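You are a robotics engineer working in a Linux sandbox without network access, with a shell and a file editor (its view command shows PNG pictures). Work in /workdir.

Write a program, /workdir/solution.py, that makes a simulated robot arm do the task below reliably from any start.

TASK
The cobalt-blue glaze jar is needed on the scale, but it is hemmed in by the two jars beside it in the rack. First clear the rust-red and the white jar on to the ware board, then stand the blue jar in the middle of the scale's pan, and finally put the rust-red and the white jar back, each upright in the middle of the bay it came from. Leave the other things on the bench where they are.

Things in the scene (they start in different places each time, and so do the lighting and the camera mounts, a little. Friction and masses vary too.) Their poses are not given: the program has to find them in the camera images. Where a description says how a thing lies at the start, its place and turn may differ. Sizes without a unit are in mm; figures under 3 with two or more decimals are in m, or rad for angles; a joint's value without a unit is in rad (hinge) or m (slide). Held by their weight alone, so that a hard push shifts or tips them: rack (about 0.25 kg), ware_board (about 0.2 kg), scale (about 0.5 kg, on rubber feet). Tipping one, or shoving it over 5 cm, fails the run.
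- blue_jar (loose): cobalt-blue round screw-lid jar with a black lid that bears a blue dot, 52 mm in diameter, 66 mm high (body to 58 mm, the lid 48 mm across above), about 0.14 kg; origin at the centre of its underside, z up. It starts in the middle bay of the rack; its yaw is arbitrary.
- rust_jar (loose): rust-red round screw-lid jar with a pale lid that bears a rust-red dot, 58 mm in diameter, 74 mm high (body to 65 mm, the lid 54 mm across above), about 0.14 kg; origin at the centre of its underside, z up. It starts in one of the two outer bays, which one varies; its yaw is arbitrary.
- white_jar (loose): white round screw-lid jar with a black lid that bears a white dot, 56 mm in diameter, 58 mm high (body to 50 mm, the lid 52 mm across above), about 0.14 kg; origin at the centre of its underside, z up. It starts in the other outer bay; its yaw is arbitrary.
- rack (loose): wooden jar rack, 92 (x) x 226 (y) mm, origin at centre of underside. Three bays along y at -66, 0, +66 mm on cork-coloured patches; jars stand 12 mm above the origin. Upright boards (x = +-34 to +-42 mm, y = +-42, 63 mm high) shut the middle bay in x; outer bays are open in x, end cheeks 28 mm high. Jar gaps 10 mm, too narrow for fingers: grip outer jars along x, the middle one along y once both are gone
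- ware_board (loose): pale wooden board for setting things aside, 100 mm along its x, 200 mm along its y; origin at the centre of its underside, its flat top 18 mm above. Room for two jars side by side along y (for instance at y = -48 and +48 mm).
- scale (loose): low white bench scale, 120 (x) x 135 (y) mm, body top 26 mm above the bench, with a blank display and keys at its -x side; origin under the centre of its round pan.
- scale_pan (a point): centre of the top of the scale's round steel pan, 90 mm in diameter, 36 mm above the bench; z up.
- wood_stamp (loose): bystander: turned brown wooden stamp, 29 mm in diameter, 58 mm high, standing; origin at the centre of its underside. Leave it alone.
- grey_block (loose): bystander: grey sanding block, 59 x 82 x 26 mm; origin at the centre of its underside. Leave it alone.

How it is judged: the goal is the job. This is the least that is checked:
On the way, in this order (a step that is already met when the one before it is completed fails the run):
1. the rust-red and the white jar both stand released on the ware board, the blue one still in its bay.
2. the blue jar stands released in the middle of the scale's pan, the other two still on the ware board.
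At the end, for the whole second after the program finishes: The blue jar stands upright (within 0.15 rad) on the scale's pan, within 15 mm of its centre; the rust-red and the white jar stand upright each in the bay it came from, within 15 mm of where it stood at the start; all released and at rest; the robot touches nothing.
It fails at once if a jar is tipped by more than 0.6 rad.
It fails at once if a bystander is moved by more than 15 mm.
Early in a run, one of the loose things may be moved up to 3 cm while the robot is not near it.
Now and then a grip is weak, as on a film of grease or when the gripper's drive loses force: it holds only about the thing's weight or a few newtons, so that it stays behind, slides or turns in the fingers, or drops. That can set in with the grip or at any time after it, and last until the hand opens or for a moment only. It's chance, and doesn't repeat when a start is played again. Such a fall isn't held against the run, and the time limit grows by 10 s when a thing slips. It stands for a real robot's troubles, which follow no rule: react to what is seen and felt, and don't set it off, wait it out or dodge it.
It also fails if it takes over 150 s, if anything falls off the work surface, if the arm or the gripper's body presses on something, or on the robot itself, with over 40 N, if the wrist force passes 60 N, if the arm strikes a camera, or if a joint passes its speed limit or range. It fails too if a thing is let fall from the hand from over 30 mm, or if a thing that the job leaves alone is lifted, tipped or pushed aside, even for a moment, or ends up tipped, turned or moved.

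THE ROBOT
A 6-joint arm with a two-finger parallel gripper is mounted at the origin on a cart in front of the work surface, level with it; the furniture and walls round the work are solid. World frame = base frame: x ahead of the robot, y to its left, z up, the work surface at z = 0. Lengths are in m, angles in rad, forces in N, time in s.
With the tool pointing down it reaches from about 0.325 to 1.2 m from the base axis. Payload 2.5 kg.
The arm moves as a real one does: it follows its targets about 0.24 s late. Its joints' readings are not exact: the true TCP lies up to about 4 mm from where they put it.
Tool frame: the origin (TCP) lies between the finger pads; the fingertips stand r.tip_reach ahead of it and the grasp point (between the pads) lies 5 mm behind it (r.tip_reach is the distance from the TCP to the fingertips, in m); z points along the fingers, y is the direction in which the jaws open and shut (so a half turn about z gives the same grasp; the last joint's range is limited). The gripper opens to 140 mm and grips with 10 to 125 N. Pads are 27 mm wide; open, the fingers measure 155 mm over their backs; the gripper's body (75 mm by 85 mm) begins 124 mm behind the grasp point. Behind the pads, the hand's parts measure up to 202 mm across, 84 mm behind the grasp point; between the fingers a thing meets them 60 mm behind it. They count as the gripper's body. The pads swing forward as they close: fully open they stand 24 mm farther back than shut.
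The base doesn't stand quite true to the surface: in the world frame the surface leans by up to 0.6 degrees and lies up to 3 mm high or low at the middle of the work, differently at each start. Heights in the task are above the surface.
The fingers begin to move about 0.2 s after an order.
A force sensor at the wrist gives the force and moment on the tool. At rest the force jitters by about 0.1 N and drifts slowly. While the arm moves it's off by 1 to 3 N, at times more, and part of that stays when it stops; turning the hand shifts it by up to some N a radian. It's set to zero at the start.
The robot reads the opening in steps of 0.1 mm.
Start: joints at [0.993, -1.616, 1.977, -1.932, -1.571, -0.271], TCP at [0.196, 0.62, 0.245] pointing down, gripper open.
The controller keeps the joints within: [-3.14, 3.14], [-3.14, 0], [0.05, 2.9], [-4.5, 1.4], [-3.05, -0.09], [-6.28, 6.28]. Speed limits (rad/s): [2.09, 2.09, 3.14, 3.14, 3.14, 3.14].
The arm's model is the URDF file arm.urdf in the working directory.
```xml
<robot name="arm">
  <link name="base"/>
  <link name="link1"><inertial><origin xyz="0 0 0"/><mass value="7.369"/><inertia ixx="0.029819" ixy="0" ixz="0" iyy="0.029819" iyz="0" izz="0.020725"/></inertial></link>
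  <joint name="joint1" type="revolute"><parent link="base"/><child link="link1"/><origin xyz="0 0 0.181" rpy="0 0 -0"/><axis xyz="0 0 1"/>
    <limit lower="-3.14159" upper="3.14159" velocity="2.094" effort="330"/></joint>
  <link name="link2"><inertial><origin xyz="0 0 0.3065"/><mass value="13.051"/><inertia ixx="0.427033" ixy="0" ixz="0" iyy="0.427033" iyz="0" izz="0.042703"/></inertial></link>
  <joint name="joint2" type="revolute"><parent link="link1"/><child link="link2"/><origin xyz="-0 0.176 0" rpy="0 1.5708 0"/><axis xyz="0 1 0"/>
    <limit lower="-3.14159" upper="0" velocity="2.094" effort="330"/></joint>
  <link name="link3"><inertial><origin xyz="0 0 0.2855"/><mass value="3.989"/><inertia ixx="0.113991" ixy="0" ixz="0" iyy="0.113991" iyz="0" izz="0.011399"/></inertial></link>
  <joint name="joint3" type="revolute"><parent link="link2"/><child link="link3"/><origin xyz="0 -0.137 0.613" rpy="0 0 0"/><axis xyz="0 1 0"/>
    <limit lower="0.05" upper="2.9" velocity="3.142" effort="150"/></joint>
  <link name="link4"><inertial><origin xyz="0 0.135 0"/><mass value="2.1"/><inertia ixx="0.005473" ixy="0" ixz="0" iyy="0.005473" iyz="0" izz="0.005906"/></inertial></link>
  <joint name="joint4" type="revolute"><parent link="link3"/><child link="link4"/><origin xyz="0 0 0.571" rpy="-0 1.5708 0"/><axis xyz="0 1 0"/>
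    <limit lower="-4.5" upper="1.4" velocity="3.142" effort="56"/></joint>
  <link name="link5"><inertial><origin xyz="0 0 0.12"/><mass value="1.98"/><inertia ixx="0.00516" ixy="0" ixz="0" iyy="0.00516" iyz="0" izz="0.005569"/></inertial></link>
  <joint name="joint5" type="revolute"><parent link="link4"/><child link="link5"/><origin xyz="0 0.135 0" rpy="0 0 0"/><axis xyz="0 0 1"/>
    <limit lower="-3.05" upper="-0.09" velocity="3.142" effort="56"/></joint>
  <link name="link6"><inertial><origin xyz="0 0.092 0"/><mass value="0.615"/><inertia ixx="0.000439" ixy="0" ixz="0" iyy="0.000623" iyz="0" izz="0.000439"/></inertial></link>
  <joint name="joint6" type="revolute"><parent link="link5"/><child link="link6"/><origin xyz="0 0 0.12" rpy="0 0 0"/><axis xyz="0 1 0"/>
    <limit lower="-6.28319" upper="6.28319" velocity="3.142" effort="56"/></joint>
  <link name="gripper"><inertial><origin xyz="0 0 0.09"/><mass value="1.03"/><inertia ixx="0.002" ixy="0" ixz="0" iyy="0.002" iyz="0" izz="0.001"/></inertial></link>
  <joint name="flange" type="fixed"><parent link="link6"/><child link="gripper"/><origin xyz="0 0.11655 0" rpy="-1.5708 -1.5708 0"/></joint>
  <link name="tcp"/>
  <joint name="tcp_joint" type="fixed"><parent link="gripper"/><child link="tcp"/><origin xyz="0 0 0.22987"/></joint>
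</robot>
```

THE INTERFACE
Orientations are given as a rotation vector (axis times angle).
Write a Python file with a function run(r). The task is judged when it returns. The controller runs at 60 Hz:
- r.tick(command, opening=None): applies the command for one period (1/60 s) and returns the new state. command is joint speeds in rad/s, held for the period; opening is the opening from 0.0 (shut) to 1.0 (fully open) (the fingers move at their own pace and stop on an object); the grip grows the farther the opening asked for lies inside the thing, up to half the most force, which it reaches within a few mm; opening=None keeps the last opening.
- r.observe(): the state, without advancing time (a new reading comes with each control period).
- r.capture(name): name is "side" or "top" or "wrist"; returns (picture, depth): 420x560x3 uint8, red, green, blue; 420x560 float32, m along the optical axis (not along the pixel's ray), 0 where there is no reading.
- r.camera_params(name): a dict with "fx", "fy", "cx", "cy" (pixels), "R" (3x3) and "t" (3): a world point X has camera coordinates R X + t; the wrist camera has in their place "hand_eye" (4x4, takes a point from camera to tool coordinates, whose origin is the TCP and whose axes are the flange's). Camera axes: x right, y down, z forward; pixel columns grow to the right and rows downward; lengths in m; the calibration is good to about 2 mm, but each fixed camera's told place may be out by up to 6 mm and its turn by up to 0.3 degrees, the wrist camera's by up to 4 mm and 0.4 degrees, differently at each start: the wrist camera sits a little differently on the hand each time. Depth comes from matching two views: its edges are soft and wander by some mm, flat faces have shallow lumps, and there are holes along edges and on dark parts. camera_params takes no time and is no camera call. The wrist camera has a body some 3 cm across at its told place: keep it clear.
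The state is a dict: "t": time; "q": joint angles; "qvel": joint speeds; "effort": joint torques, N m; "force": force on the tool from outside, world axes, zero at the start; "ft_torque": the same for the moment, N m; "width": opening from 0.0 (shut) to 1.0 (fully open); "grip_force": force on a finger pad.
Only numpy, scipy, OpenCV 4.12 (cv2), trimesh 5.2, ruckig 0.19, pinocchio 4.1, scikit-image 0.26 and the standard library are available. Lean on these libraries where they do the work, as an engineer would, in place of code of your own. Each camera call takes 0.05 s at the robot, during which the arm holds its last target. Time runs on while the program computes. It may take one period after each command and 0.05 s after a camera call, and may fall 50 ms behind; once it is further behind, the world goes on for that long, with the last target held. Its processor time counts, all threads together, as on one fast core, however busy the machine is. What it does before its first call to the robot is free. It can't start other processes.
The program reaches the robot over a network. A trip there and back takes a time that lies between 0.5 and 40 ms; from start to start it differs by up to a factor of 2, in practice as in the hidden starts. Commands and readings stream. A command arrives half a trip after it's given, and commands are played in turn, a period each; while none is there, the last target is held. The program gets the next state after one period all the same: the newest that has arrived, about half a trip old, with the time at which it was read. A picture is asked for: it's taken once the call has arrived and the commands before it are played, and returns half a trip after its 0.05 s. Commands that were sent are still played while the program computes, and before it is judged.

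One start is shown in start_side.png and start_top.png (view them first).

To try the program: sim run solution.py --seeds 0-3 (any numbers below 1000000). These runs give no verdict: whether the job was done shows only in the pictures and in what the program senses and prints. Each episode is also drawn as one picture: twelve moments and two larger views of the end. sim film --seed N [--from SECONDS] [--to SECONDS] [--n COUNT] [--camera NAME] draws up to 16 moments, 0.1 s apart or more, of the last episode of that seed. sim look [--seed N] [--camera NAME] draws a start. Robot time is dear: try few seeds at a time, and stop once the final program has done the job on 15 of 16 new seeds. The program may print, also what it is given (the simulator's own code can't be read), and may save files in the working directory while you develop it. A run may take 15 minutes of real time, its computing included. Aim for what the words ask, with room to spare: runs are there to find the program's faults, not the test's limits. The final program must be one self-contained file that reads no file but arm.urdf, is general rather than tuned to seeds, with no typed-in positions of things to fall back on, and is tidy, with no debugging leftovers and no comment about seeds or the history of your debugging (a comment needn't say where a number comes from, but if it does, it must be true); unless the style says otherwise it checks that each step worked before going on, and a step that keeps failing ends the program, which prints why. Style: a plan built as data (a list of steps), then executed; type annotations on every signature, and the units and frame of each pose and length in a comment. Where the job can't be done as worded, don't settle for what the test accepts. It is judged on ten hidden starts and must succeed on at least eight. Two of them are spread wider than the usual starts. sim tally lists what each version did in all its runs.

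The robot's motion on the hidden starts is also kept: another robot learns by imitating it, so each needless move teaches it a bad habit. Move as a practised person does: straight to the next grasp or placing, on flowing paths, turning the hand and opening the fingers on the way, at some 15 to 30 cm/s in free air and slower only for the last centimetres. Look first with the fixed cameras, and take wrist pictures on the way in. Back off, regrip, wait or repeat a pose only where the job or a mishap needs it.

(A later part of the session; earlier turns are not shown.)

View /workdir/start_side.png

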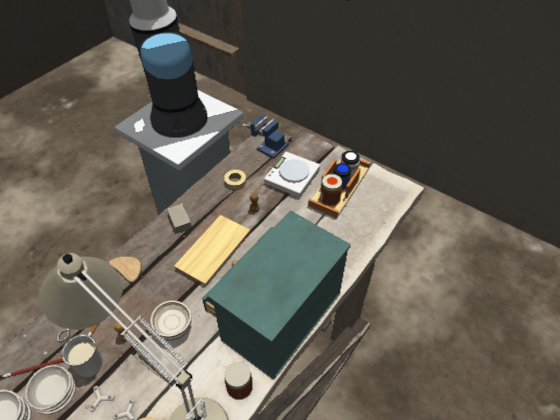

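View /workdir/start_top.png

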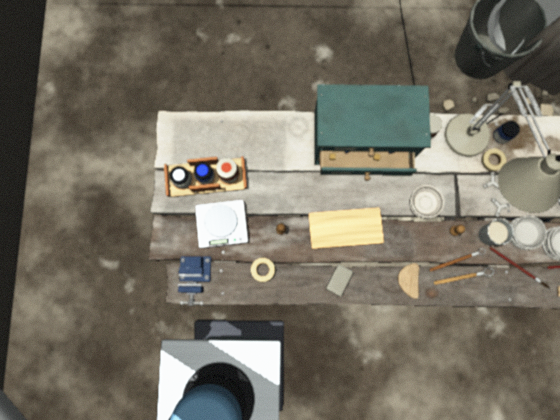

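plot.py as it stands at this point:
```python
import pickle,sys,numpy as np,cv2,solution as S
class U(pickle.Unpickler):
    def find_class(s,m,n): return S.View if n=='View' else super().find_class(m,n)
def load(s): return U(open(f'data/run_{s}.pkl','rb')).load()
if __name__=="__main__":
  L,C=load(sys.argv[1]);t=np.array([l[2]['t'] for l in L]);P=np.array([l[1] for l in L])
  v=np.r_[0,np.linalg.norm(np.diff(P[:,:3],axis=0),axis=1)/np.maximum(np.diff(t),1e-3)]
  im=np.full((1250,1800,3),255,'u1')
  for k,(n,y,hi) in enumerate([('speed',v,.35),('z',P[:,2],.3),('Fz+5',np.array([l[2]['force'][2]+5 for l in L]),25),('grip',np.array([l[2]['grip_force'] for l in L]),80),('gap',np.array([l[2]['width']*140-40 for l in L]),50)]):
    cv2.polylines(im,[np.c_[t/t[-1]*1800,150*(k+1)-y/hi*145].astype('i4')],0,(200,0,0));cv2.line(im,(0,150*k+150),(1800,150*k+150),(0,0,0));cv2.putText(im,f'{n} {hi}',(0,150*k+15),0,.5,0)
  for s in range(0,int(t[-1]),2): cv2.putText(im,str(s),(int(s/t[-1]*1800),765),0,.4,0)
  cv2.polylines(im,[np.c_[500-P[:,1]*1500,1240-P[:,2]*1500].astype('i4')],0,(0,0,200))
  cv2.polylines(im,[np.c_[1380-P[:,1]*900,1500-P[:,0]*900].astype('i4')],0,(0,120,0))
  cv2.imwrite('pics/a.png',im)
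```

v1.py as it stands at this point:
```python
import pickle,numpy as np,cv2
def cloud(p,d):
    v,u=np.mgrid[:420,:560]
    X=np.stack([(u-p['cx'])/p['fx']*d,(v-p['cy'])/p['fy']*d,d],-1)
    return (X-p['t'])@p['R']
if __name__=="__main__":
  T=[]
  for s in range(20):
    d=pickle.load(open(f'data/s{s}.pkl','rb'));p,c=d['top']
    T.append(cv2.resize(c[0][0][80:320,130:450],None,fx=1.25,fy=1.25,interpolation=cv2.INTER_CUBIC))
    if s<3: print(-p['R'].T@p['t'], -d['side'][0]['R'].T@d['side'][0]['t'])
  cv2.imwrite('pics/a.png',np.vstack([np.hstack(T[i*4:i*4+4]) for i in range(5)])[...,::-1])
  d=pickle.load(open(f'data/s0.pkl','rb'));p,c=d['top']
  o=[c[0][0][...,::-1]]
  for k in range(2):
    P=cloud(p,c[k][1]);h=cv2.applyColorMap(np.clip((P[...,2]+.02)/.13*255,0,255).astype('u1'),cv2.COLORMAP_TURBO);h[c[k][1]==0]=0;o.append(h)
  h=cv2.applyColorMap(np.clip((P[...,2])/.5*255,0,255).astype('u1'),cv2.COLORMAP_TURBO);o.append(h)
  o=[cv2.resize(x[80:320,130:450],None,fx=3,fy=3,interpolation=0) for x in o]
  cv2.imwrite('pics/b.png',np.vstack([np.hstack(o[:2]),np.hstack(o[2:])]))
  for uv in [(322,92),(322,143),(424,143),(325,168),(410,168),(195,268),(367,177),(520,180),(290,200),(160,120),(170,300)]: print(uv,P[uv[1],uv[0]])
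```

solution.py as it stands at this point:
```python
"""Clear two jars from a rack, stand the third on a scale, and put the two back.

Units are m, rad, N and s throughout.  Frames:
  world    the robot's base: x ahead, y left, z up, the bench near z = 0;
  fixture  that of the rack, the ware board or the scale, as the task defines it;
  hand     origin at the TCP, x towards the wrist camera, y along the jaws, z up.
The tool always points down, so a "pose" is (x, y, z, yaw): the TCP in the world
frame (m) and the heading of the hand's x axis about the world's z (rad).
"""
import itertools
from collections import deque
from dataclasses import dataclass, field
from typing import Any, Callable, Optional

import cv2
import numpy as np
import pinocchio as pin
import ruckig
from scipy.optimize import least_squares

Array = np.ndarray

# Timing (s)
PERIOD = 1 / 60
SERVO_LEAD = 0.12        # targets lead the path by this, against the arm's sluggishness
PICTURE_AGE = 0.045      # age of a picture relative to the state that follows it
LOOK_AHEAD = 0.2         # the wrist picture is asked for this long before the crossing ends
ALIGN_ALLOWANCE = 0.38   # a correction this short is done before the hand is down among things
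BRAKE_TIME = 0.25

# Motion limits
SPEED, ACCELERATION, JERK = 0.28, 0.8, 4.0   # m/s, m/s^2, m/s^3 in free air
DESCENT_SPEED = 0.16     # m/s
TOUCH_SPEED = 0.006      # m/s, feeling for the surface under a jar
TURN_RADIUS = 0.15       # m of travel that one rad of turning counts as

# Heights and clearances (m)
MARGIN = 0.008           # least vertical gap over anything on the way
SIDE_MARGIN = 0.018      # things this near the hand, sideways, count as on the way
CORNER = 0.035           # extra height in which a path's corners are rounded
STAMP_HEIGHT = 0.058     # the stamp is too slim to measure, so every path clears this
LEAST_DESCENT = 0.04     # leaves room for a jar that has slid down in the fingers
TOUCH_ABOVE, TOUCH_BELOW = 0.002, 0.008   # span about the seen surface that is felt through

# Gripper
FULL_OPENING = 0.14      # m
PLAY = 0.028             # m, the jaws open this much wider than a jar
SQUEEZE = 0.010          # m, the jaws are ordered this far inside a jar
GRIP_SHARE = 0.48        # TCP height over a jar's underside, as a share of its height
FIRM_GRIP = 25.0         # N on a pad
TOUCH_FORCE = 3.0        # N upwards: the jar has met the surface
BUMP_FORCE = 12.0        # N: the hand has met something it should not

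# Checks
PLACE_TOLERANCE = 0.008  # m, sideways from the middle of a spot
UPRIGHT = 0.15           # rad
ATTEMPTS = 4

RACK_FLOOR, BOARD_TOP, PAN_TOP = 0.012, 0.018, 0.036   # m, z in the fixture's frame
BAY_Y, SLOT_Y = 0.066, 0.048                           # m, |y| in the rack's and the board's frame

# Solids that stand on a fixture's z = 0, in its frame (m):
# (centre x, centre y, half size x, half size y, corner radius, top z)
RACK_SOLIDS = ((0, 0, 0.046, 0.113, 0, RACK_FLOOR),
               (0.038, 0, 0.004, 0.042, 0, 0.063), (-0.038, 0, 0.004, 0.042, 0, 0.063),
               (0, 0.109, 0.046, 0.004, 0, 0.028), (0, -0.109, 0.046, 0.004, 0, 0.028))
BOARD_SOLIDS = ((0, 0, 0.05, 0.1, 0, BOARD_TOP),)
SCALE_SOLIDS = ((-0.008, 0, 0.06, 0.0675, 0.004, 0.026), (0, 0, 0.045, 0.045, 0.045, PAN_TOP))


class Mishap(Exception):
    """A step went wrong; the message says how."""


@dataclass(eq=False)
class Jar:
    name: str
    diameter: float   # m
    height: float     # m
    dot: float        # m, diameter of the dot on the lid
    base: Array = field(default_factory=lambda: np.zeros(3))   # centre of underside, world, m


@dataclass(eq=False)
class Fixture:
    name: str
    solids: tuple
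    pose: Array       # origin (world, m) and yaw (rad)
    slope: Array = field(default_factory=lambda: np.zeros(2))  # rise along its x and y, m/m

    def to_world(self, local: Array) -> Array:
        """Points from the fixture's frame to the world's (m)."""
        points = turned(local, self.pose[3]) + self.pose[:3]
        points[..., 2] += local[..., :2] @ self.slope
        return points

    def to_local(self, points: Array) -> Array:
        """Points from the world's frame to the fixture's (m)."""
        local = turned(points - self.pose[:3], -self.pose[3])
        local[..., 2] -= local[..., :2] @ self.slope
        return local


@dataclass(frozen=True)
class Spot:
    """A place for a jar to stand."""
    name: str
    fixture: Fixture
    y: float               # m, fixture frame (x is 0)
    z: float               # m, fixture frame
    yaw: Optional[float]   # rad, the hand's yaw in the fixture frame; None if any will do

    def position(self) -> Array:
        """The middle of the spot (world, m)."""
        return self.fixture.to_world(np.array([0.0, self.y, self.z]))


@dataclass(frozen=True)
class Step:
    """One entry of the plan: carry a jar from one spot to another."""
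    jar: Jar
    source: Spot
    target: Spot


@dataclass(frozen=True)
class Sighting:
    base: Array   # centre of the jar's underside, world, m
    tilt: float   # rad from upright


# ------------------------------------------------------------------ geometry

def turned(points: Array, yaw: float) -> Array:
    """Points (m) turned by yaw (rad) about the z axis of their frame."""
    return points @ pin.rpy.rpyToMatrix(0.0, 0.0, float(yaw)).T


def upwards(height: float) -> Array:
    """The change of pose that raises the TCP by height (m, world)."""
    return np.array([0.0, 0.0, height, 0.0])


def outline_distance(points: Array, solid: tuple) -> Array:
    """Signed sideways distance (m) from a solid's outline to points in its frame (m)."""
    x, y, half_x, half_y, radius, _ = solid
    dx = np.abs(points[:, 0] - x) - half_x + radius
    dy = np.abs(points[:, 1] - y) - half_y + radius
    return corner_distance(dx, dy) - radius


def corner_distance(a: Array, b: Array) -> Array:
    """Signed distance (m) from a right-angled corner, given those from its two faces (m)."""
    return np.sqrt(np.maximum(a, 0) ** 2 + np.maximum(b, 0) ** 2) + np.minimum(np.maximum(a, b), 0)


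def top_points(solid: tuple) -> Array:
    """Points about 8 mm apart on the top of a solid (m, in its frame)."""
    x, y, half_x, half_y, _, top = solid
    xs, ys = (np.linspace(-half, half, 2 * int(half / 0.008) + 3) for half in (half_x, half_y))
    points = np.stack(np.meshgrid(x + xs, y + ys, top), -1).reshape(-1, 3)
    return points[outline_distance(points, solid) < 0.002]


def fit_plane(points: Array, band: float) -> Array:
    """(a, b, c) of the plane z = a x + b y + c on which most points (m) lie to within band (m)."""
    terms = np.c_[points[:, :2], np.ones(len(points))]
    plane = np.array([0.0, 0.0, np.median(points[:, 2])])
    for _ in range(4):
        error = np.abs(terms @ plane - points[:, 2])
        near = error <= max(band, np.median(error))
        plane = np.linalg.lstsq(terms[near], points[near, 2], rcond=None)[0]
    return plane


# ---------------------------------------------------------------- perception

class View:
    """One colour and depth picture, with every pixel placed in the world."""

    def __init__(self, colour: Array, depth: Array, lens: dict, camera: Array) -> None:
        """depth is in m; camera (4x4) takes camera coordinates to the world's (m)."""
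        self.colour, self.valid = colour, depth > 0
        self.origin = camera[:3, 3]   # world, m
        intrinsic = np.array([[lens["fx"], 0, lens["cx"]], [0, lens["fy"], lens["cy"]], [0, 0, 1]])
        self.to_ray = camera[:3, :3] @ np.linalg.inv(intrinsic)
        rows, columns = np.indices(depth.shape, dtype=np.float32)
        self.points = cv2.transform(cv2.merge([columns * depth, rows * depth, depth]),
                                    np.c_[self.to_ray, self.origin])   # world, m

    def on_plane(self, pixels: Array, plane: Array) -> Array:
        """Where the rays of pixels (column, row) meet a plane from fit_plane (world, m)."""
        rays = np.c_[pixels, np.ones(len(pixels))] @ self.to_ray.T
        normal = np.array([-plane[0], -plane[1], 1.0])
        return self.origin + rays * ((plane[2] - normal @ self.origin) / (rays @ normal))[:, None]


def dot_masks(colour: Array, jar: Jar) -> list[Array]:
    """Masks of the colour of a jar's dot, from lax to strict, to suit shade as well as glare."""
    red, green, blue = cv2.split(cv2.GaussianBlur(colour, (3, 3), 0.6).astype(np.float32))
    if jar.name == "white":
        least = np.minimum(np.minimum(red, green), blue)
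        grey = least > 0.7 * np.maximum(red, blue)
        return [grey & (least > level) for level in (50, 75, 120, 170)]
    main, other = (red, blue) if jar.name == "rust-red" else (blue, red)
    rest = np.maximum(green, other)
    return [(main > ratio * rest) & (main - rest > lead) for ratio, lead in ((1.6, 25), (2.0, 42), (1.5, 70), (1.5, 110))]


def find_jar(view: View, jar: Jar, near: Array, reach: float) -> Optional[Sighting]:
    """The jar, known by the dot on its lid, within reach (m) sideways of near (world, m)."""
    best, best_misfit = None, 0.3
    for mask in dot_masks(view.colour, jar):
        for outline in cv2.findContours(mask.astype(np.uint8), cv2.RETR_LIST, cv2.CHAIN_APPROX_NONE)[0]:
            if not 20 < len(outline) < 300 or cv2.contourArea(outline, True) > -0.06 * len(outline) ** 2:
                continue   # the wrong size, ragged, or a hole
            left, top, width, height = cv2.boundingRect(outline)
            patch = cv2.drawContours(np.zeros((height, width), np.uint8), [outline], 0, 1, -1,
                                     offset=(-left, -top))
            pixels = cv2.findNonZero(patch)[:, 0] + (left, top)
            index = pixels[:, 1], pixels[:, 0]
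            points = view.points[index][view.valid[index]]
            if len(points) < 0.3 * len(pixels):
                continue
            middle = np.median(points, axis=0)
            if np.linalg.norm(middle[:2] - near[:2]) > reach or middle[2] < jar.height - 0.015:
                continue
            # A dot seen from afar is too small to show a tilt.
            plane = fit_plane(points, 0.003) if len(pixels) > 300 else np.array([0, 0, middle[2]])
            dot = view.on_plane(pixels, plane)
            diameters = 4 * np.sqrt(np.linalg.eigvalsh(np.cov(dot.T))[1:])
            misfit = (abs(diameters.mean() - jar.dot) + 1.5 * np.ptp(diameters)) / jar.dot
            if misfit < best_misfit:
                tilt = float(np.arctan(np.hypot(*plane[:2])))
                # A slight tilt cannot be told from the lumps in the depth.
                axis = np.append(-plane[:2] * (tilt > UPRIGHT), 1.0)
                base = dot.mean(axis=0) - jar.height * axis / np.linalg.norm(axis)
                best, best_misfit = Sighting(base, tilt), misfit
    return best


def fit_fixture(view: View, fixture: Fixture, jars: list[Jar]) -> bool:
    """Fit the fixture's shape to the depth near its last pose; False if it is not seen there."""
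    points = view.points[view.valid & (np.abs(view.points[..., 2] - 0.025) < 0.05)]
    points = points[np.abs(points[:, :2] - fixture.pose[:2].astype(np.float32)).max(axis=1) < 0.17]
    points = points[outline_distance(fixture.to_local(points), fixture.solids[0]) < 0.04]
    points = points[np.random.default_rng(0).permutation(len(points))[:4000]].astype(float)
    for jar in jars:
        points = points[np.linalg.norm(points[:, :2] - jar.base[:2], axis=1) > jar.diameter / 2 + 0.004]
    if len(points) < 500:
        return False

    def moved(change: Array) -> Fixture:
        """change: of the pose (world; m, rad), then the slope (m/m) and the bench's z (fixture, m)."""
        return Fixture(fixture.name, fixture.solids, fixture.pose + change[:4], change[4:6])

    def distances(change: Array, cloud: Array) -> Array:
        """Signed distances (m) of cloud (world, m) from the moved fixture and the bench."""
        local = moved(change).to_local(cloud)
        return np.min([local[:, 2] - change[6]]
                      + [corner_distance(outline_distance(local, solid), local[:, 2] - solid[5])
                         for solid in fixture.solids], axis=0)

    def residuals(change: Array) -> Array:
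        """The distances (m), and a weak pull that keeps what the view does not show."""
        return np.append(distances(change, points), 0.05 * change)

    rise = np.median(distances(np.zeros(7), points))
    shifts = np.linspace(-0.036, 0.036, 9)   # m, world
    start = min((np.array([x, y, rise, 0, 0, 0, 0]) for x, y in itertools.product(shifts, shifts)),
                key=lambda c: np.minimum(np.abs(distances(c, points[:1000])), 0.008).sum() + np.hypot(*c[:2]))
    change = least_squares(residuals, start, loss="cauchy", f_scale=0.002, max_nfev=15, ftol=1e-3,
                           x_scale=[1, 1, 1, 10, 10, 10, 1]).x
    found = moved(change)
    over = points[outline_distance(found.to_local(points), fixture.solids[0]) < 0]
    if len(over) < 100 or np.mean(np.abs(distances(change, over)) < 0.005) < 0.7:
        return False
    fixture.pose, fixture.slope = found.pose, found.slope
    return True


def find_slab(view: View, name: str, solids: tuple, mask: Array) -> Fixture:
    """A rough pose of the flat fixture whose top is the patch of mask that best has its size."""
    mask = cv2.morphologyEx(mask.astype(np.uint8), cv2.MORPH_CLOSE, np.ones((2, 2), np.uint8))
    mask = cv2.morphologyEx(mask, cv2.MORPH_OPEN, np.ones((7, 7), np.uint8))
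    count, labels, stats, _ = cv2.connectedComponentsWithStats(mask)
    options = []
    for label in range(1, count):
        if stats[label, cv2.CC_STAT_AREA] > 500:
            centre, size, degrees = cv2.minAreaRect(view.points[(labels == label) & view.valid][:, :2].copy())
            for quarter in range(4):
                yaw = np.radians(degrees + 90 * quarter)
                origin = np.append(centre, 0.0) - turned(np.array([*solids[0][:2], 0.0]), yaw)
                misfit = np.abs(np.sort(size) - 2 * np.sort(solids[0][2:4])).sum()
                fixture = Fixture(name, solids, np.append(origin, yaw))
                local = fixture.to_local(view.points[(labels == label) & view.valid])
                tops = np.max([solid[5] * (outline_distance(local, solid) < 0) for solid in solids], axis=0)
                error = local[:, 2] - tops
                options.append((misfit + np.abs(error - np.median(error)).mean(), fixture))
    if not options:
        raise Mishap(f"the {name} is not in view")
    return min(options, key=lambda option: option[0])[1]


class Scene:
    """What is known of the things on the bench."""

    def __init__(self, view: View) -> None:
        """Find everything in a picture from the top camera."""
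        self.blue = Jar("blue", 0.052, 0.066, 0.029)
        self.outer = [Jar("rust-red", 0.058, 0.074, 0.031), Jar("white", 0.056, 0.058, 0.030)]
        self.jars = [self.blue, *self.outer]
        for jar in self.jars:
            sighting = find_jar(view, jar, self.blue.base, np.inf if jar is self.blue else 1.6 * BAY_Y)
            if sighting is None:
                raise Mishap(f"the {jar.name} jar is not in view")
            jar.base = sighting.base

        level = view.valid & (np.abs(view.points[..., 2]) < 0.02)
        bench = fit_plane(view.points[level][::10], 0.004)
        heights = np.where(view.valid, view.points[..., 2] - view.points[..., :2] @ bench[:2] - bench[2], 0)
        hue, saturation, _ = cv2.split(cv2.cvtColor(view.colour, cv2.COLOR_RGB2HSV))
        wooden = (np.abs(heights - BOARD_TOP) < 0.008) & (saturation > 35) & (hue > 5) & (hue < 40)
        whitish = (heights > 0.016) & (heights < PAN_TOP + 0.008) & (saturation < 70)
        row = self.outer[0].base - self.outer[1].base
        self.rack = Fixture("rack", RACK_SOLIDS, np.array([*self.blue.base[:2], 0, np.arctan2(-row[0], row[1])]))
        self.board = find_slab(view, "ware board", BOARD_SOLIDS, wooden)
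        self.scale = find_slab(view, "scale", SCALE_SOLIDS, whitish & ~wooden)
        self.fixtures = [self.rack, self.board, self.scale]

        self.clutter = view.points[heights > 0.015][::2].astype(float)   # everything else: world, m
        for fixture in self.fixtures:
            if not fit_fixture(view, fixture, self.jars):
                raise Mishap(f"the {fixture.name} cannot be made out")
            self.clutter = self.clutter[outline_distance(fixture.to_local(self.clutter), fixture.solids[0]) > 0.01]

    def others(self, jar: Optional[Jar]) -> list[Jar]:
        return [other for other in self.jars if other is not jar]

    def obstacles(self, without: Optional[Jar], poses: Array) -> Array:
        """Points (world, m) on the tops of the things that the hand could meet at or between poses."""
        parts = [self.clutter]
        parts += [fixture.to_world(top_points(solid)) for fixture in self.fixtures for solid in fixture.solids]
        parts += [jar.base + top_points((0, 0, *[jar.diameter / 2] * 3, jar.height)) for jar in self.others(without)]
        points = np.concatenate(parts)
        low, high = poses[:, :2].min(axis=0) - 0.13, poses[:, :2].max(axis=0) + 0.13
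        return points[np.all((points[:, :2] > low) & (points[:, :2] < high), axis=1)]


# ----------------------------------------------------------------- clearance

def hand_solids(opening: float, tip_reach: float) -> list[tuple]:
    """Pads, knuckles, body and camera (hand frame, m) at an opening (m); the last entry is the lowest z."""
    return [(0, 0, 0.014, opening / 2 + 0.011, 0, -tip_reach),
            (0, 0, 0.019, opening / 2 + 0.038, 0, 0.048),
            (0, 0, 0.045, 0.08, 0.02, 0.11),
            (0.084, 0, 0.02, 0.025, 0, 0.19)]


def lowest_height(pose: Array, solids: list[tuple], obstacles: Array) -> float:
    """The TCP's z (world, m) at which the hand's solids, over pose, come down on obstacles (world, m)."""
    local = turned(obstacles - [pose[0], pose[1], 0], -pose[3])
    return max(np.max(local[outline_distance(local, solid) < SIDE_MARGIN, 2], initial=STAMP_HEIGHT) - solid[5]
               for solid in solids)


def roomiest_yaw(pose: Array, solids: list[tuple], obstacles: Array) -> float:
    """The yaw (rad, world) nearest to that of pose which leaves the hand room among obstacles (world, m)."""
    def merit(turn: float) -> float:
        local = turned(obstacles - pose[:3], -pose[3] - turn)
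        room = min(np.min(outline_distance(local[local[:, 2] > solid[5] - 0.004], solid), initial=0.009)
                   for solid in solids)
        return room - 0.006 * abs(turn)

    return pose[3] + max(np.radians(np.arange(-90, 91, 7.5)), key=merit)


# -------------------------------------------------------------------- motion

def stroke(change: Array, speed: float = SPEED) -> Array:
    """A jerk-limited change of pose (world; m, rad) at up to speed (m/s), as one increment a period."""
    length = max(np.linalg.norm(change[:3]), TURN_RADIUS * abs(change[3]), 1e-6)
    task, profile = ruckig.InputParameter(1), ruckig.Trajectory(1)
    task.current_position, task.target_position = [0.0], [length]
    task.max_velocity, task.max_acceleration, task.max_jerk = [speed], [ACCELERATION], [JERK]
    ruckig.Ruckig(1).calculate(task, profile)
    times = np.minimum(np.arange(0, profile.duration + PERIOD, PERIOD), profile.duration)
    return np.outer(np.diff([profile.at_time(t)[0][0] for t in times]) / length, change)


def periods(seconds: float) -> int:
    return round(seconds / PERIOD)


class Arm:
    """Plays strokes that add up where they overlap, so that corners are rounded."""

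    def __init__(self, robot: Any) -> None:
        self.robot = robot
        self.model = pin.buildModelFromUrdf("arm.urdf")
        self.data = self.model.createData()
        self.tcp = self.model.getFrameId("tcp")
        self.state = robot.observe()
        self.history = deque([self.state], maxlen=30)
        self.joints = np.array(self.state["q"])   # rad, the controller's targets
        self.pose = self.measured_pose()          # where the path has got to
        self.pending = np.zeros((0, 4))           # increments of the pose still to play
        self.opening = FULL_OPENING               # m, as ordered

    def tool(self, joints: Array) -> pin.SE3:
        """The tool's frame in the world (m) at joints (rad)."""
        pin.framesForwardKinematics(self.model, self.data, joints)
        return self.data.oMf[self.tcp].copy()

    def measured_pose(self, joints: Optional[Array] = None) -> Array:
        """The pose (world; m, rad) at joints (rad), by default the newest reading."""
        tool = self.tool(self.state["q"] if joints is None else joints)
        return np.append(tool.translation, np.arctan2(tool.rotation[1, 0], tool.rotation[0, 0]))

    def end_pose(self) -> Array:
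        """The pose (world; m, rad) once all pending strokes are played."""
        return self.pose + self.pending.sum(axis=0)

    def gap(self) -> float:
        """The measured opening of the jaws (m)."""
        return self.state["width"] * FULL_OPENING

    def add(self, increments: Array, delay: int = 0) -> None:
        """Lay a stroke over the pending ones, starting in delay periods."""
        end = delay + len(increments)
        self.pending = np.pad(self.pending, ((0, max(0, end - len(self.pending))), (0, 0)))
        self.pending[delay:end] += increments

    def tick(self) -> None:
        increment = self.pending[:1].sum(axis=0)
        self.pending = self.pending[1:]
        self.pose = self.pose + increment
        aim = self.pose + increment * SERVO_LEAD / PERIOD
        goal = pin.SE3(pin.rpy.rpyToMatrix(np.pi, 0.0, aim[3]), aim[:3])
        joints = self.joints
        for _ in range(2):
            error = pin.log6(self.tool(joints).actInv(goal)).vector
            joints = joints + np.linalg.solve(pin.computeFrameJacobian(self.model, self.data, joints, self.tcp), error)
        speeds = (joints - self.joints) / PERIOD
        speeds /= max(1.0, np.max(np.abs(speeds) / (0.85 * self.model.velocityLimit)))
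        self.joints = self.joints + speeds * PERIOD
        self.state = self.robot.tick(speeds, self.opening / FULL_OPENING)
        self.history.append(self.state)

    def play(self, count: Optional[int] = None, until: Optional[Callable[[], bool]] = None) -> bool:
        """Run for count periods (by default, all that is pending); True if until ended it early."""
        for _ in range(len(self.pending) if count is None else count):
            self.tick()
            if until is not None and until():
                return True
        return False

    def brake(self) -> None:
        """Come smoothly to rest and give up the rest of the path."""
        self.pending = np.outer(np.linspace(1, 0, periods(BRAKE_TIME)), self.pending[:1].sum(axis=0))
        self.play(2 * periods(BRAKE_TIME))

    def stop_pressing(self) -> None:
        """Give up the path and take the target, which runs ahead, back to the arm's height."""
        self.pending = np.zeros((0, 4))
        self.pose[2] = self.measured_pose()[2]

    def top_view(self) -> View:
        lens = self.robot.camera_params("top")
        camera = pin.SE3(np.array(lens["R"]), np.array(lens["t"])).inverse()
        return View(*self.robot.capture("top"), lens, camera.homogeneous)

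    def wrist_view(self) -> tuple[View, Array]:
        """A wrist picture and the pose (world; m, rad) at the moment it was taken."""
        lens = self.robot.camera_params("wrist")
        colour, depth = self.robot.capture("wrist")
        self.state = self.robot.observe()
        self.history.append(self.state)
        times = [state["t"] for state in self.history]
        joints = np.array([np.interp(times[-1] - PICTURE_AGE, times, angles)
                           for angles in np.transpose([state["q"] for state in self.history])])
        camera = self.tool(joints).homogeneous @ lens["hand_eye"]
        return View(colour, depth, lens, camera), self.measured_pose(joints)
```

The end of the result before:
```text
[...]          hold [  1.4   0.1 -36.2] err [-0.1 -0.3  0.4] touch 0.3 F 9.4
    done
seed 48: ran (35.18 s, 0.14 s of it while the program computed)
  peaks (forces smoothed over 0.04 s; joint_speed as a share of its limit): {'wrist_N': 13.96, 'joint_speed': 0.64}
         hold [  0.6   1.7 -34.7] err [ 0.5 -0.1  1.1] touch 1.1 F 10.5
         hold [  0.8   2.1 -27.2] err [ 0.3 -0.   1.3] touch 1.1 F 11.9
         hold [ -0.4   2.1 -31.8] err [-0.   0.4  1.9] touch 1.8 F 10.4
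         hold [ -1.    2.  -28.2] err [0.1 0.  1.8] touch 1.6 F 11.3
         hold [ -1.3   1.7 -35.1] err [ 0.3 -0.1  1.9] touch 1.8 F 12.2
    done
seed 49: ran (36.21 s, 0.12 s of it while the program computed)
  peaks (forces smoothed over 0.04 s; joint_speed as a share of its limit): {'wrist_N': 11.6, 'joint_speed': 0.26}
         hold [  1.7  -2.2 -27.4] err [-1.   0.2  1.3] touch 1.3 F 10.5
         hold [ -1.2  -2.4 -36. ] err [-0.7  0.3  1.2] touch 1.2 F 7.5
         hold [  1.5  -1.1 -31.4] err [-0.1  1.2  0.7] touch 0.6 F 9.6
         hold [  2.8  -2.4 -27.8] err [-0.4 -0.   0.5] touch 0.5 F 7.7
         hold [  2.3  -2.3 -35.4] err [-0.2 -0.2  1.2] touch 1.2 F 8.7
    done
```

```bash
cd /workdir; python3 - <<'E'
from plot import *
np.set_printoptions(suppress=True,linewidth=150)
for s,t in((40,17.0),(47,17.8)):
  L,C=load(s)
  for c,a,st,o in [l for l in L if t-1.3<l[2]['t']<t+.6][::3]: print(st['t'],(a[:3]*1e3).round(1),st['force'].round(1),round(st['width']*140,1),round(st['grip_force'],1))
  print()
E
python3 plot.py 40; sim film --seed 47 --from 16.8 --to 21 --n 16 --camera wrist
```

View /workdir/pics/a.png

View /workdir/pics/part_2_47.png

```text
15.7083 [679.6 -35.   90.1] [-0.  -0.2  1.1] 84.1 0.0
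15.7583 [679.7 -35.1  82.3] [0.5 0.  0.2] 84.1 0.0
15.8083 [679.7 -35.2  74.2] [-0.2 -0.2 -0.5] 84.1 0.0
15.8583 [679.7 -35.2  66.2] [ 0.2 -0.3 -1. ] 84.1 0.0
15.9083 [679.6 -35.2  58.9] [ 0.3 -0.  -1.1] 84.1 0.0
15.9583 [679.4 -35.2  52.7] [-0.2 -0.8 -1.4] 84.1 0.0
16.0083 [679.2 -35.1  48. ] [ 0.2 -0.6 -1.2] 84.1 0.0
16.0583 [679.1 -35.1  44.8] [-0.1 -0.2 -0.9] 84.1 0.0
16.1083 [679.  -35.1  42.9] [ 0.4 -0.2 -0.8] 81.7 0.0
16.1583 [679.  -35.1  42. ] [-0.2 -0.5 -0.3] 76.3 0.0
16.2083 [679.1 -35.1  41.5] [-0.  -0.4 -0. ] 70.9 0.0
16.2583 [679.1 -35.1  41.3] [-0.1 -0.3 -0.1] 65.3 0.0
16.3083 [679.1 -35.1  41.2] [ 0.1 -0.3  0.2] 59.8 0.0
16.3583 [679.1 -35.1  41.1] [-0.3  1.2  1.9] 54.4 1.4
16.4083 [679.2 -35.2  41.2] [-3.2  0.6 16.1] 49.6 32.6
16.4583 [679.6 -35.3  41.6] [-0.2 -0.2  5.4] 48.4 62.0
16.5083 [679.6 -35.3  41.6] [ 0.2 -0.   5.1] 48.4 62.0
16.5583 [679.5 -35.2  41.7] [ 0.4 -0.2 -0.1] 48.4 61.9
16.6083 [679.2 -35.1  42.1] [-0.1  0.  -2. ] 48.4 60.8
16.6583 [678.9 -35.   43.4] [ 0.1  0.4 -1.8] 49.3 33.3
16.7083 [678.8 -35.   46.1] [ 0.1  0.4 -2. ] 50.5 6.3
16.7583 [678.8 -35.   50.5] [-0.1  0.2 -2. ] 50.7 3.5
16.8083 [678.9 -35.1  56.5] [ 0.7  0.1 -2. ] 50.7 3.1
16.8583 [679.1 -35.1  63.7] [-0.1  0.5 -0.9] 50.7 2.4
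16.9083 [679.3 -35.2  71.8] [-0.9  0.3  0.1] 50.5 0.8
16.9583 [679.3 -35.4  80.4] [-0.1  1.1 -0.5] 47.2 3.2
17.0083 [679.  -35.9  89.2] [ 0.2  1.1 -0.2] 47.1 1.9
17.0583 [678.1 -37.1  98. ] [ 1.8  0.7 -0.2] 42.4 0.0
17.1083 [676.3 -39.4 106.7] [ 0.8  0.7 -0.8] 42.0 0.0
17.1583 [673.8 -42.5 114.7] [ 0.3  0.2 -0. ] 42.0 0.0
17.2083 [671.2 -45.6 121.5] [-0.3 -0.6  0.8] 42.0 0.0
17.2583 [669.  -48.2 126.9] [-0.1 -0.9  0.6] 42.0 0.0
17.3083 [667.2 -50.2 130.7] [-0.4 -0.7  0.9] 42.0 0.0
17.3583 [666.1 -51.3 133. ] [-0.6 -0.4  1.3] 42.0 0.0
17.4083 [665.5 -51.9 134.1] [-0.4 -0.4  0.5] 42.0 0.0
17.4583 [665.1 -52.1 134.6] [-0.2 -0.2  0.3] 42.0 0.0
17.5083 [664.8 -52.3 134.8] [-0.  -0.1 -0.1] 42.0 0.0
17.5583 [664.7 -52.3 135. ] [ 0.3 -0.2  0.1] 42.0 0.0

16.5083 [ 597.2 -111.2   78.3] [0.8 0.1 0.4] 84.1 0.0
16.5583 [ 597.1 -111.2   70.2] [ 0.8  0.2 -0. ] 84.1 0.0
16.6083 [ 597.  -111.2   62.6] [0.7 0.4 0.2] 84.1 0.0
16.6583 [ 596.8 -111.2   55.9] [ 0.1 -0.  -0.8] 84.1 0.0
16.7083 [ 596.7 -111.1   50.6] [ 0.2 -0.1 -1.1] 84.1 0.0
16.7583 [ 596.5 -111.1   46.9] [ 0.6  0.1 -1.2] 84.1 0.0
16.8083 [ 596.4 -111.    44.5] [ 0.2 -0.  -0.8] 84.1 0.0
16.8583 [ 596.4 -111.    43.2] [ 0.1 -0.1 -0.5] 79.3 0.0
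16.9083 [ 596.4 -111.    42.6] [ 0.2  0.1 -0.2] 73.8 0.0
16.9583 [ 596.4 -111.    42.3] [ 0.1  0.3 -0.3] 68.4 0.0
17.0083 [ 596.4 -111.1   42.1] [0.2 0.2 0.1] 62.8 0.0
17.0583 [ 596.5 -111.1   42.1] [ 0.   0.4 -0.2] 57.3 0.0
17.1083 [ 596.5 -111.1   42.1] [0.2 0.3 0. ] 51.9 0.0
17.1583 [ 596.9 -111.2   42.4] [-0.7  0.9  9. ] 48.3 61.3
17.2083 [ 596.9 -111.3   42.5] [-0.8  0.8  8.1] 48.3 61.5
17.2583 [ 596.9 -111.3   42.5] [-0.7  0.6  6. ] 48.3 61.5
17.3083 [ 596.8 -111.2   42.6] [-0.3 -0.1  1.5] 48.3 61.7
17.3583 [ 596.5 -111.1   43.1] [-0.2  0.4 -2.8] 48.1 52.4
17.4083 [ 596.2 -110.9   44.6] [ 0.3  0.5 -2.4] 50.0 14.3
17.4583 [ 596.2 -110.9   47.7] [ 0.5  0.1 -2.4] 50.4 4.5
17.5083 [ 596.2 -110.9   52.3] [ 0.2  0.4 -2.7] 50.4 2.9
17.5583 [ 596.3 -111.    58.5] [ 0.6  0.1 -0.9] 50.4 1.3
17.6083 [ 596.5 -111.1   65.9] [-0.7 -0.3 -0.6] 50.1 1.5
17.6583 [ 596.7 -111.1   74.1] [-0.   0.1  0.2] 47.6 1.9
17.7083 [ 596.7 -111.    82.7] [ 0.7  0.4 -1. ] 47.2 3.3
17.7583 [ 596.4 -110.4   91.5] [ 1.  -0.4 -0.4] 44.0 0.0
17.8083 [ 595.7 -109.   100.4] [-0.2 -0.4  0. ] 42.0 0.0
17.8583 [ 594.2 -106.3  109.3] [ 0.2  0.  -0.1] 42.0 0.0
17.9083 [ 592.2 -102.8  117.5] [-0.   0.6  0.3] 42.0 0.0
17.9583 [590.2 -99.3 124.5] [0.  1.2 0.3] 42.0 0.0
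18.0083 [588.5 -96.4 130. ] [ 0.9  0.3 -0.1] 42.0 0.0
18.0583 [587.2 -94.2 133.9] [0.2 0.7 0.4] 42.0 0.0
18.1083 [586.3 -93.  136.1] [0.2 0.4 0.5] 42.0 0.0
18.1583 [585.8 -92.3 137.1] [ 0.2  0.4 -0. ] 42.0 0.0
18.2083 [585.5 -92.  137.6] [0.2 0.5 0. ] 42.0 0.0
18.2583 [585.3 -91.8 137.8] [ 0.2  0.1 -0.2] 42.0 0.0
18.3083 [585.2 -91.7 137.9] [ 0.3  0.5 -0.2] 42.0 0.0
18.3583 [585.1 -91.6 138. ] [ 0.2  0.3 -0.1] 42.0 0.0

picture: /workdir/pics/part_2_47.png
```

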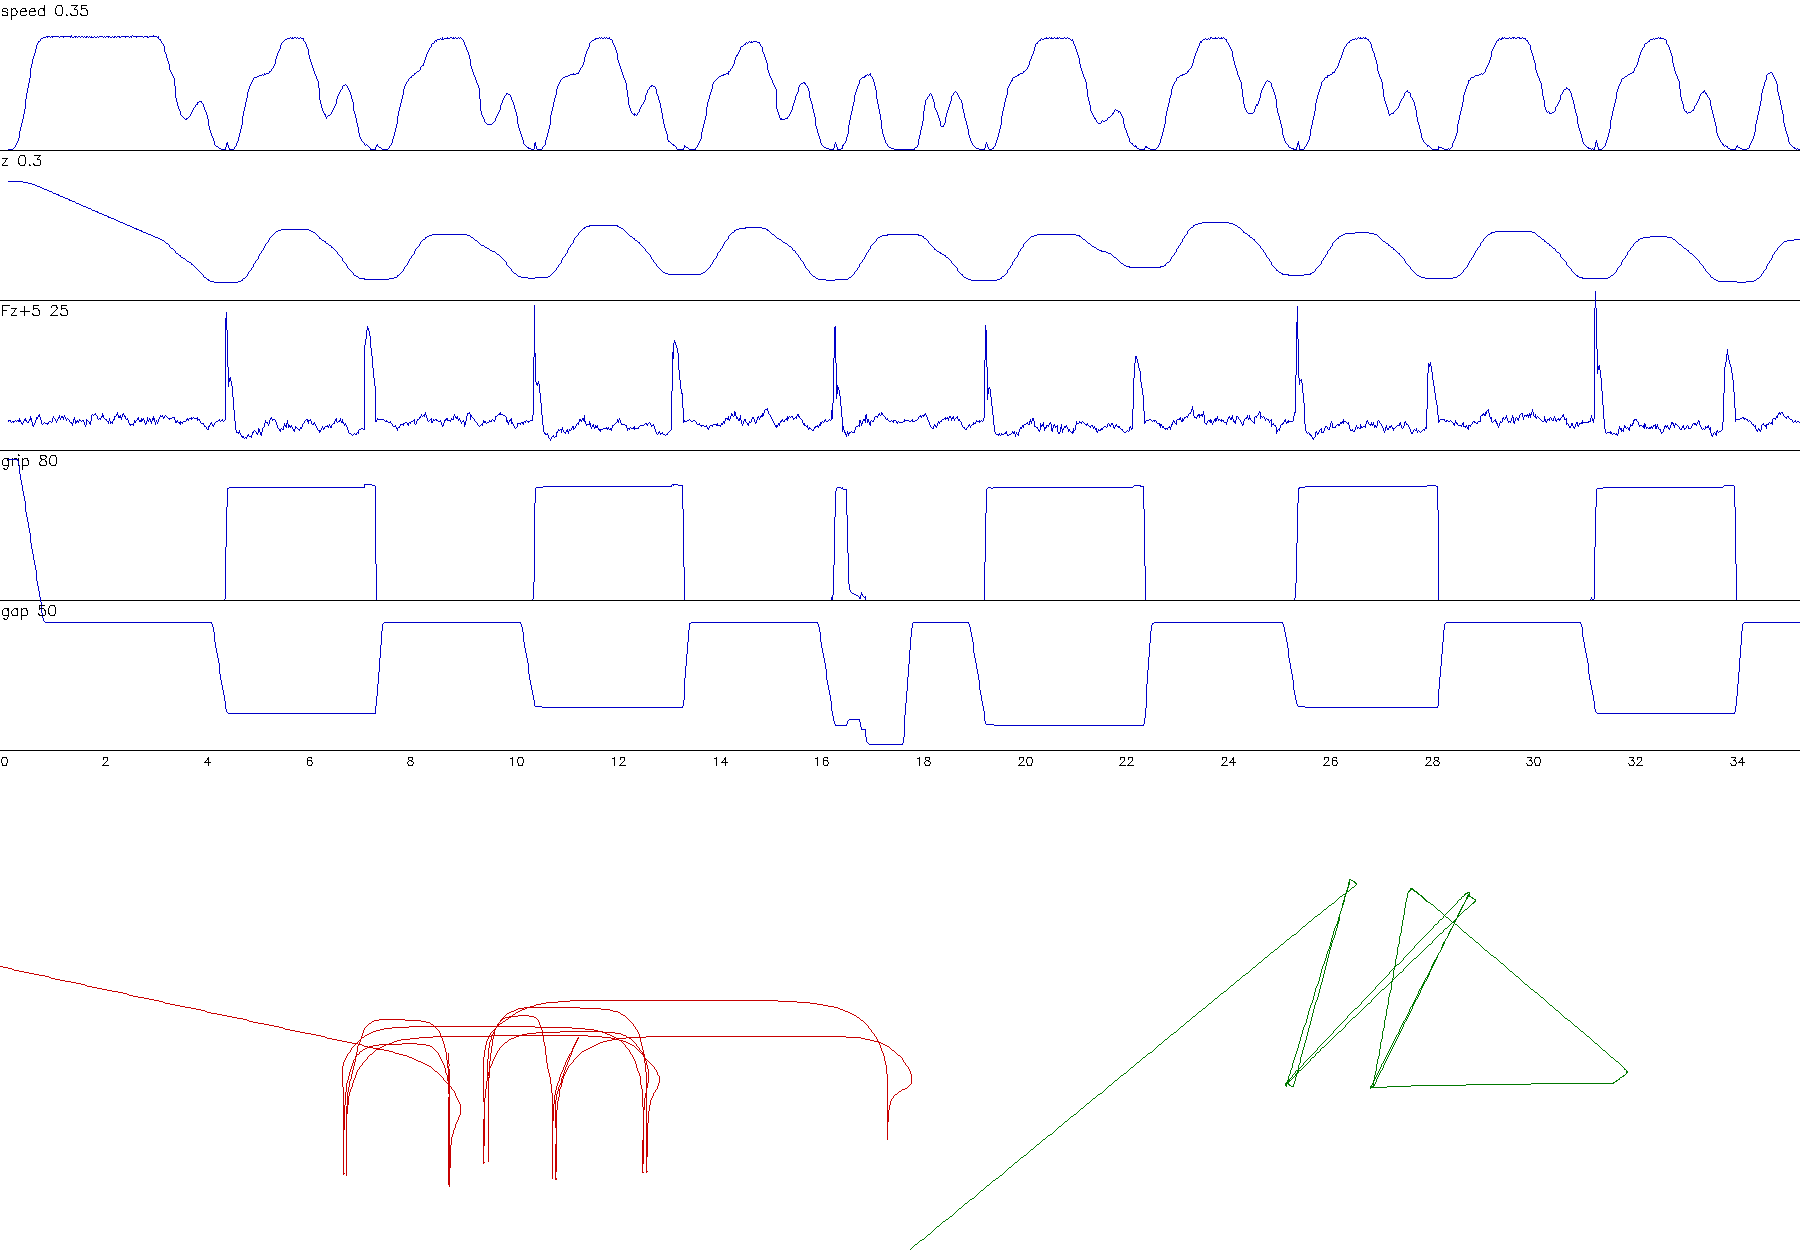

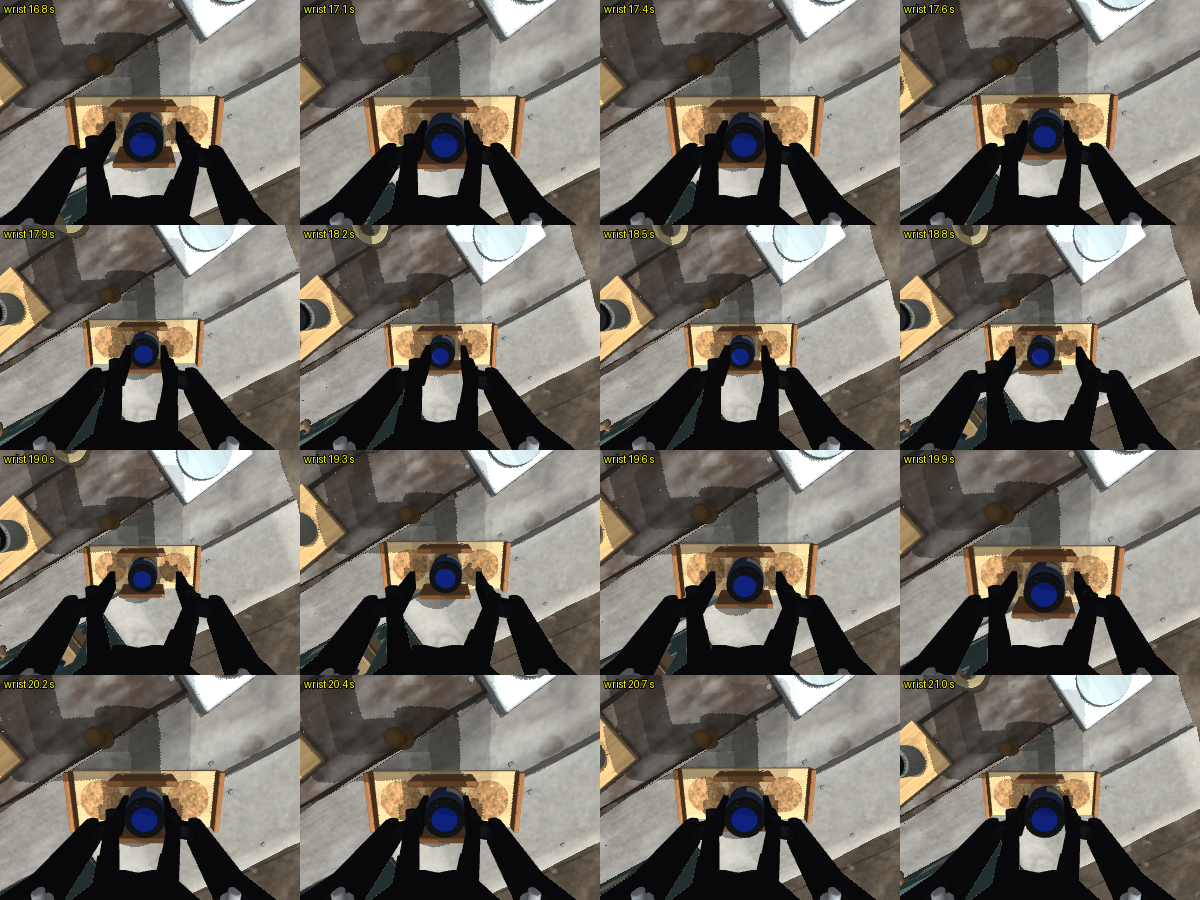

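```bash
cd /workdir; python3 - <<'E'
s=open('solution.py').read()
def rep(a,b):
    global s
    assert s.count(a)==1,a
    s=s.replace(a,b)
rep("= 0.002, 0.008   #","= 0.0025, 0.006  #")
rep("hand frame, m\n\n    def carry_out","hand frame, m\n        self.lifted_from = np.zeros(3)   # where that point stood, world, m\n\n    def carry_out")
rep("        self.hold = np.zeros(3)   #","        self.hold = np.zeros(3)          #")
rep("-GRIP_SHARE * jar.height])\n        return True","-GRIP_SHARE * jar.height])\n        self.lifted_from = jar.base\n        return True")
rep('''        fit_fixture(view, source.fixture, self.scene.jars)
''','''        self.scene.refit(view, source.fixture, [other for other in self.scene.jars if other not in seen])
''')
rep('''    def obstacles(self''','''    def refit(self, view: View, fixture: Fixture, unseen: list[Jar]) -> None:
        """Update a fixture's pose if the view shows it; unseen jars that stand on it move with it."""
        riders = {jar: fixture.to_local(jar.base) for jar in unseen}
        if fit_fixture(view, fixture, self.jars):
            for jar, local in riders.items():
                if outline_distance(local[None], fixture.solids[0])[0] < 0:
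                    jar.base = fixture.to_world(local)

    def obstacles(self''')
a=s.index("        goal = self.release_pose(jar, target)\n");b=s.index("    def withdraw")
s=s[:a]+'''        self.set_down(jar, self.release_pose(jar, target))
        if jar not in self.update_jars(self.arm.wrist_view()[0]) or not stands_on(jar, target):
            raise Mishap("it does not stand in the middle of its place")

    def set_down(self, jar: Jar, goal: Array) -> None:
        """Lower the hand to goal (world; m, rad), feel for the surface under the jar, and let go."""
        arm = self.arm
        stand = goal[:3] + turned(self.hold, goal[3])   # where the jar's underside will be: world, m
        self.descend(goal + upwards(TOUCH_ABOVE))
        arm.add(stroke(upwards(-TOUCH_ABOVE - TOUCH_BELOW), TOUCH_SPEED), max(0, len(arm.pending) - periods(0.1)))
        stopped = arm.play(until=lambda: arm.push() > TOUCH_FORCE or self.grip_lost())
        arm.stop_pressing()
        if not stopped or abs(arm.pose[2] - goal[2]) > HEIGHT_TOLERANCE:
            self.look_at_held(jar)
            if jar.base[2] - jar.diameter / 2 * np.sin(jar.lean()) > stand[2] + HEIGHT_TOLERANCE:
                raise Mishap("it did not come down on its place")
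        self.let_go(jar)
        jar.base = stand

'''+s[b:]
rep('''        arm = self.arm
        self.travel(self.release_pose''','''        self.travel(self.release_pose''')
rep('''        if arm.play(look, self.grip_lost):
''','''        if arm.play(delay, self.grip_weak):
            raise Mishap("the grip gave way on lifting")
        if arm.play(look - delay, self.grip_lost):
''')
rep('''    def grip_lost(''','''    def grip_weak(self) -> bool:
        return self.held is not None and self.arm.state["grip_force"] < FIRM_GRIP / 2

    def grip_lost(''')
rep('''        """After a mishap, stop and find the jar again, from higher up if need be."""
        arm = self.arm
        arm.brake()
        if self.grip_lost():
            self.let_go(jar)
        if self.held is not None:
            self.look_at_held(jar)
            return
''','''        """After a mishap, stop and see where the jar is; if it is badly held, put it back for a new grip."""
        self.arm.brake()
        if self.grip_lost():
            self.let_go(jar)
        if self.held is None:
            self.search(jar)
            return
        self.look_at_held(jar)
        way_back = self.lifted_from - jar.base   # world, m
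        if self.grip_weak() or -self.hold[2] > GRIP_SHARE * jar.height + SLIDE_LIMIT:
            if np.linalg.norm(way_back[:2]) < jar.diameter / 2:
                if -way_back[2] < HEIGHT_TOLERANCE:
                    self.let_go(jar)
                else:
                    self.set_down(jar, self.arm.pose + np.append(way_back, 0.0))

    def search(self, jar: Jar) -> None:
        """Find a jar that is not where it was thought to be, from higher up if need be."""
        arm = self.arm
''')
rep('''        if self.grip_weak() or -self.hold[2] > GRIP_SHARE * jar.height + SLIDE_LIMIT:
            if np.linalg.norm(way_back[:2]) < jar.diameter / 2:
                if -way_back[2] < HEIGHT_TOLERANCE:
                    self.let_go(jar)
                else:
                    self.set_down(jar, self.arm.pose + np.append(way_back, 0.0))
''','''        badly_held = self.grip_weak() or -self.hold[2] > GRIP_SHARE * jar.height + SLIDE_LIMIT
        if badly_held and np.linalg.norm(way_back[:2]) < jar.diameter / 2:
            if -way_back[2] < HEIGHT_TOLERANCE:
                self.let_go(jar)
            else:
                self.set_down(jar, self.arm.pose + np.append(way_back, 0.0))
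''')
rep("ATTEMPTS = 4","SLIDE_LIMIT = 0.012      # m that a jar may sink in the fingers and still count as well held\nATTEMPTS = 5")
rep("scene = Scene(arm.top_view())","scene = survey(arm)")
rep('''def make_plan(''','''def survey(arm: Arm) -> Scene:
    """The scene as the top camera shows it; a picture that cannot be read is taken again."""
    for _ in range(ATTEMPTS - 1):
        try:
            return Scene(arm.top_view())
        except Mishap as mishap:
            print(f"looking again: {mishap}")
    return Scene(arm.top_view())


def make_plan(''')
rep('''        worker.withdraw()
''','''        worker.withdraw()
        for jar, spot in {step.jar: step.target for step in plan}.items():
            if not stands_on(jar, spot, FINAL_TOLERANCE):
                raise Mishap(f"when last seen, the {jar.name} jar no longer stood {spot.name}")
''')
rep('''def stands_on(jar: Jar, spot: Spot) -> bool:
''','''def stands_on(jar: Jar, spot: Spot, tolerance: float) -> bool:
    """Whether a jar was last seen upright within tolerance (m) of the middle of a spot."""
''')
rep("< PLACE_TOLERANCE)","< tolerance)");rep("stands_on(jar, target)","stands_on(jar, target, PLACE_TOLERANCE)")
rep("# m from the middle of a spot\n","# m from the middle of a spot, as seen on letting go\nFINAL_TOLERANCE = 0.012  # m, the same as seen later from elsewhere\n")
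open('solution.py','w').write(s)
E
cat > t3.py <<'E'
from plot import *
import pinocchio as pin
np.set_printoptions(precision=1,suppress=True)
G=[(1,1,1),(.55,.55,.55),(1.25,1.25,1.25),(1.08,1,.88),(.9,1,1.1)]
tint=lambda im,g:np.clip(im*np.array(g),0,255).astype('u1')
bad=n=0
for s in range(20):
  d=pickle.load(open(f'data/s{s}.pkl','rb'));p,c=d['top']
  for g in G:
    n+=1
    try:
      sc=S.Scene(S.View(tint(c[0][0],g),c[0][1],p,pin.SE3(p['R'],p['t']).inverse().homogeneous))
      x=np.array([f.pose[:2] for f in sc.fixtures]+[j.base[:2] for j in sc.jars])
      if g==G[0]:x0=x
      if abs(x-x0).max()>.005: bad+=1;print(s,g,abs(x-x0).max(1)*1e3)
    except S.Mishap as e: bad+=1;print(s,g,e)
print('top',bad,n)
rng=np.random.default_rng(0);E=[];bad=n=0
for s in (41,42,43,44,45,46,48,49):
  L,C=load(s)
  for i,(t,d,p) in enumerate(C):
    v=S.View.__new__(S.View);v.__dict__=d;v.points=v.points.astype('f4');im=v.colour
    js=[(j,x) for j in sc.jars if (x:=S.find_jar(v,j,p,.04))]
    if len(js)!=1: print(s,i,len(js));continue
    j,x0=js[0]
    for g in G[1:]:
      v.colour=tint(im,g);x=S.find_jar(v,j,p,.04);n+=1
      if x is None or abs(x.base-x0.base).max()>.002: bad+=1;print(s,i,j.name,g,x and (x.base-x0.base)*1e3)
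    v.colour=im
    if i==7:
      f=S.Fixture('s',S.SCALE_SOLIDS,np.r_[C[8][2][:2],0,0]);S.fit_fixture(v,f,[])
      for k in range(12):
        a=k*np.pi/6;g=S.Fixture('s',f.solids,f.pose+[.042*np.cos(a),.042*np.sin(a),rng.uniform(-.008,.008),rng.uniform(-.2,.2)])
        ok=S.fit_fixture(v,g,[]);E.append(np.linalg.norm(g.pose[:3]-f.pose[:3])*1e3*(1 if ok else -1))
print('wrist',bad,n,np.array(E))
E
OMP_NUM_THREADS=1 python3 t3.py
```

```text
3 (1.25, 1.25, 1.25) the ware board cannot be made out
4 (1.25, 1.25, 1.25) the ware board is not in view
4 (0.9, 1, 1.1) the ware board is not in view
5 (1.25, 1.25, 1.25) the ware board is not in view
5 (0.9, 1, 1.1) the ware board is not in view
6 (1.08, 1, 0.88) [0.1 0.3 5.9 0.2 0.4 0.3]
8 (1.25, 1.25, 1.25) the ware board is not in view
8 (0.9, 1, 1.1) the ware board is not in view
9 (1.25, 1.25, 1.25) the rust-red jar is not in view
top 9 100
49 3 rust-red (0.55, 0.55, 0.55) None
49 3 rust-red (0.9, 1, 1.1) None
49 4 rust-red (0.55, 0.55, 0.55) None
49 4 rust-red (0.9, 1, 1.1) None
49 5 rust-red (0.55, 0.55, 0.55) None
49 5 rust-red (0.9, 1, 1.1) None
49 13 rust-red (0.55, 0.55, 0.55) None
49 13 rust-red (0.9, 1, 1.1) None
49 14 rust-red (0.55, 0.55, 0.55) None
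49 14 rust-red (0.9, 1, 1.1) None
wrist 10 480 [0.9 0.6 0.4 0.7 0.3 0.1 0.4 0.3 0.7 0.6 0.5 0.2 1.1 0.4 0.8 2.  2.  0.3
 3.1 0.9 0.6 0.9 0.1 0.4 1.3 0.3 1.1 0.3 0.4 0.7 0.5 1.2 0.7 1.  0.7 1.
 0.7 0.5 0.3 0.3 0.3 0.5 0.4 0.9 1.7 1.3 1.6 1.1 0.8 0.5 0.5 0.9 1.  0.4
 0.6 0.7 0.9 0.5 0.7 0.6 0.4 0.2 0.7 1.4 1.  0.4 0.8 0.3 0.9 0.7 0.5 0.3
 0.3 0.1 0.2 0.3 0.7 0.3 0.7 0.4 0.7 1.4 0.3 0.2 1.5 1.1 0.5 1.  1.5 1.2
 1.5 1.6 0.3 0.7 0.5 0.8]
```

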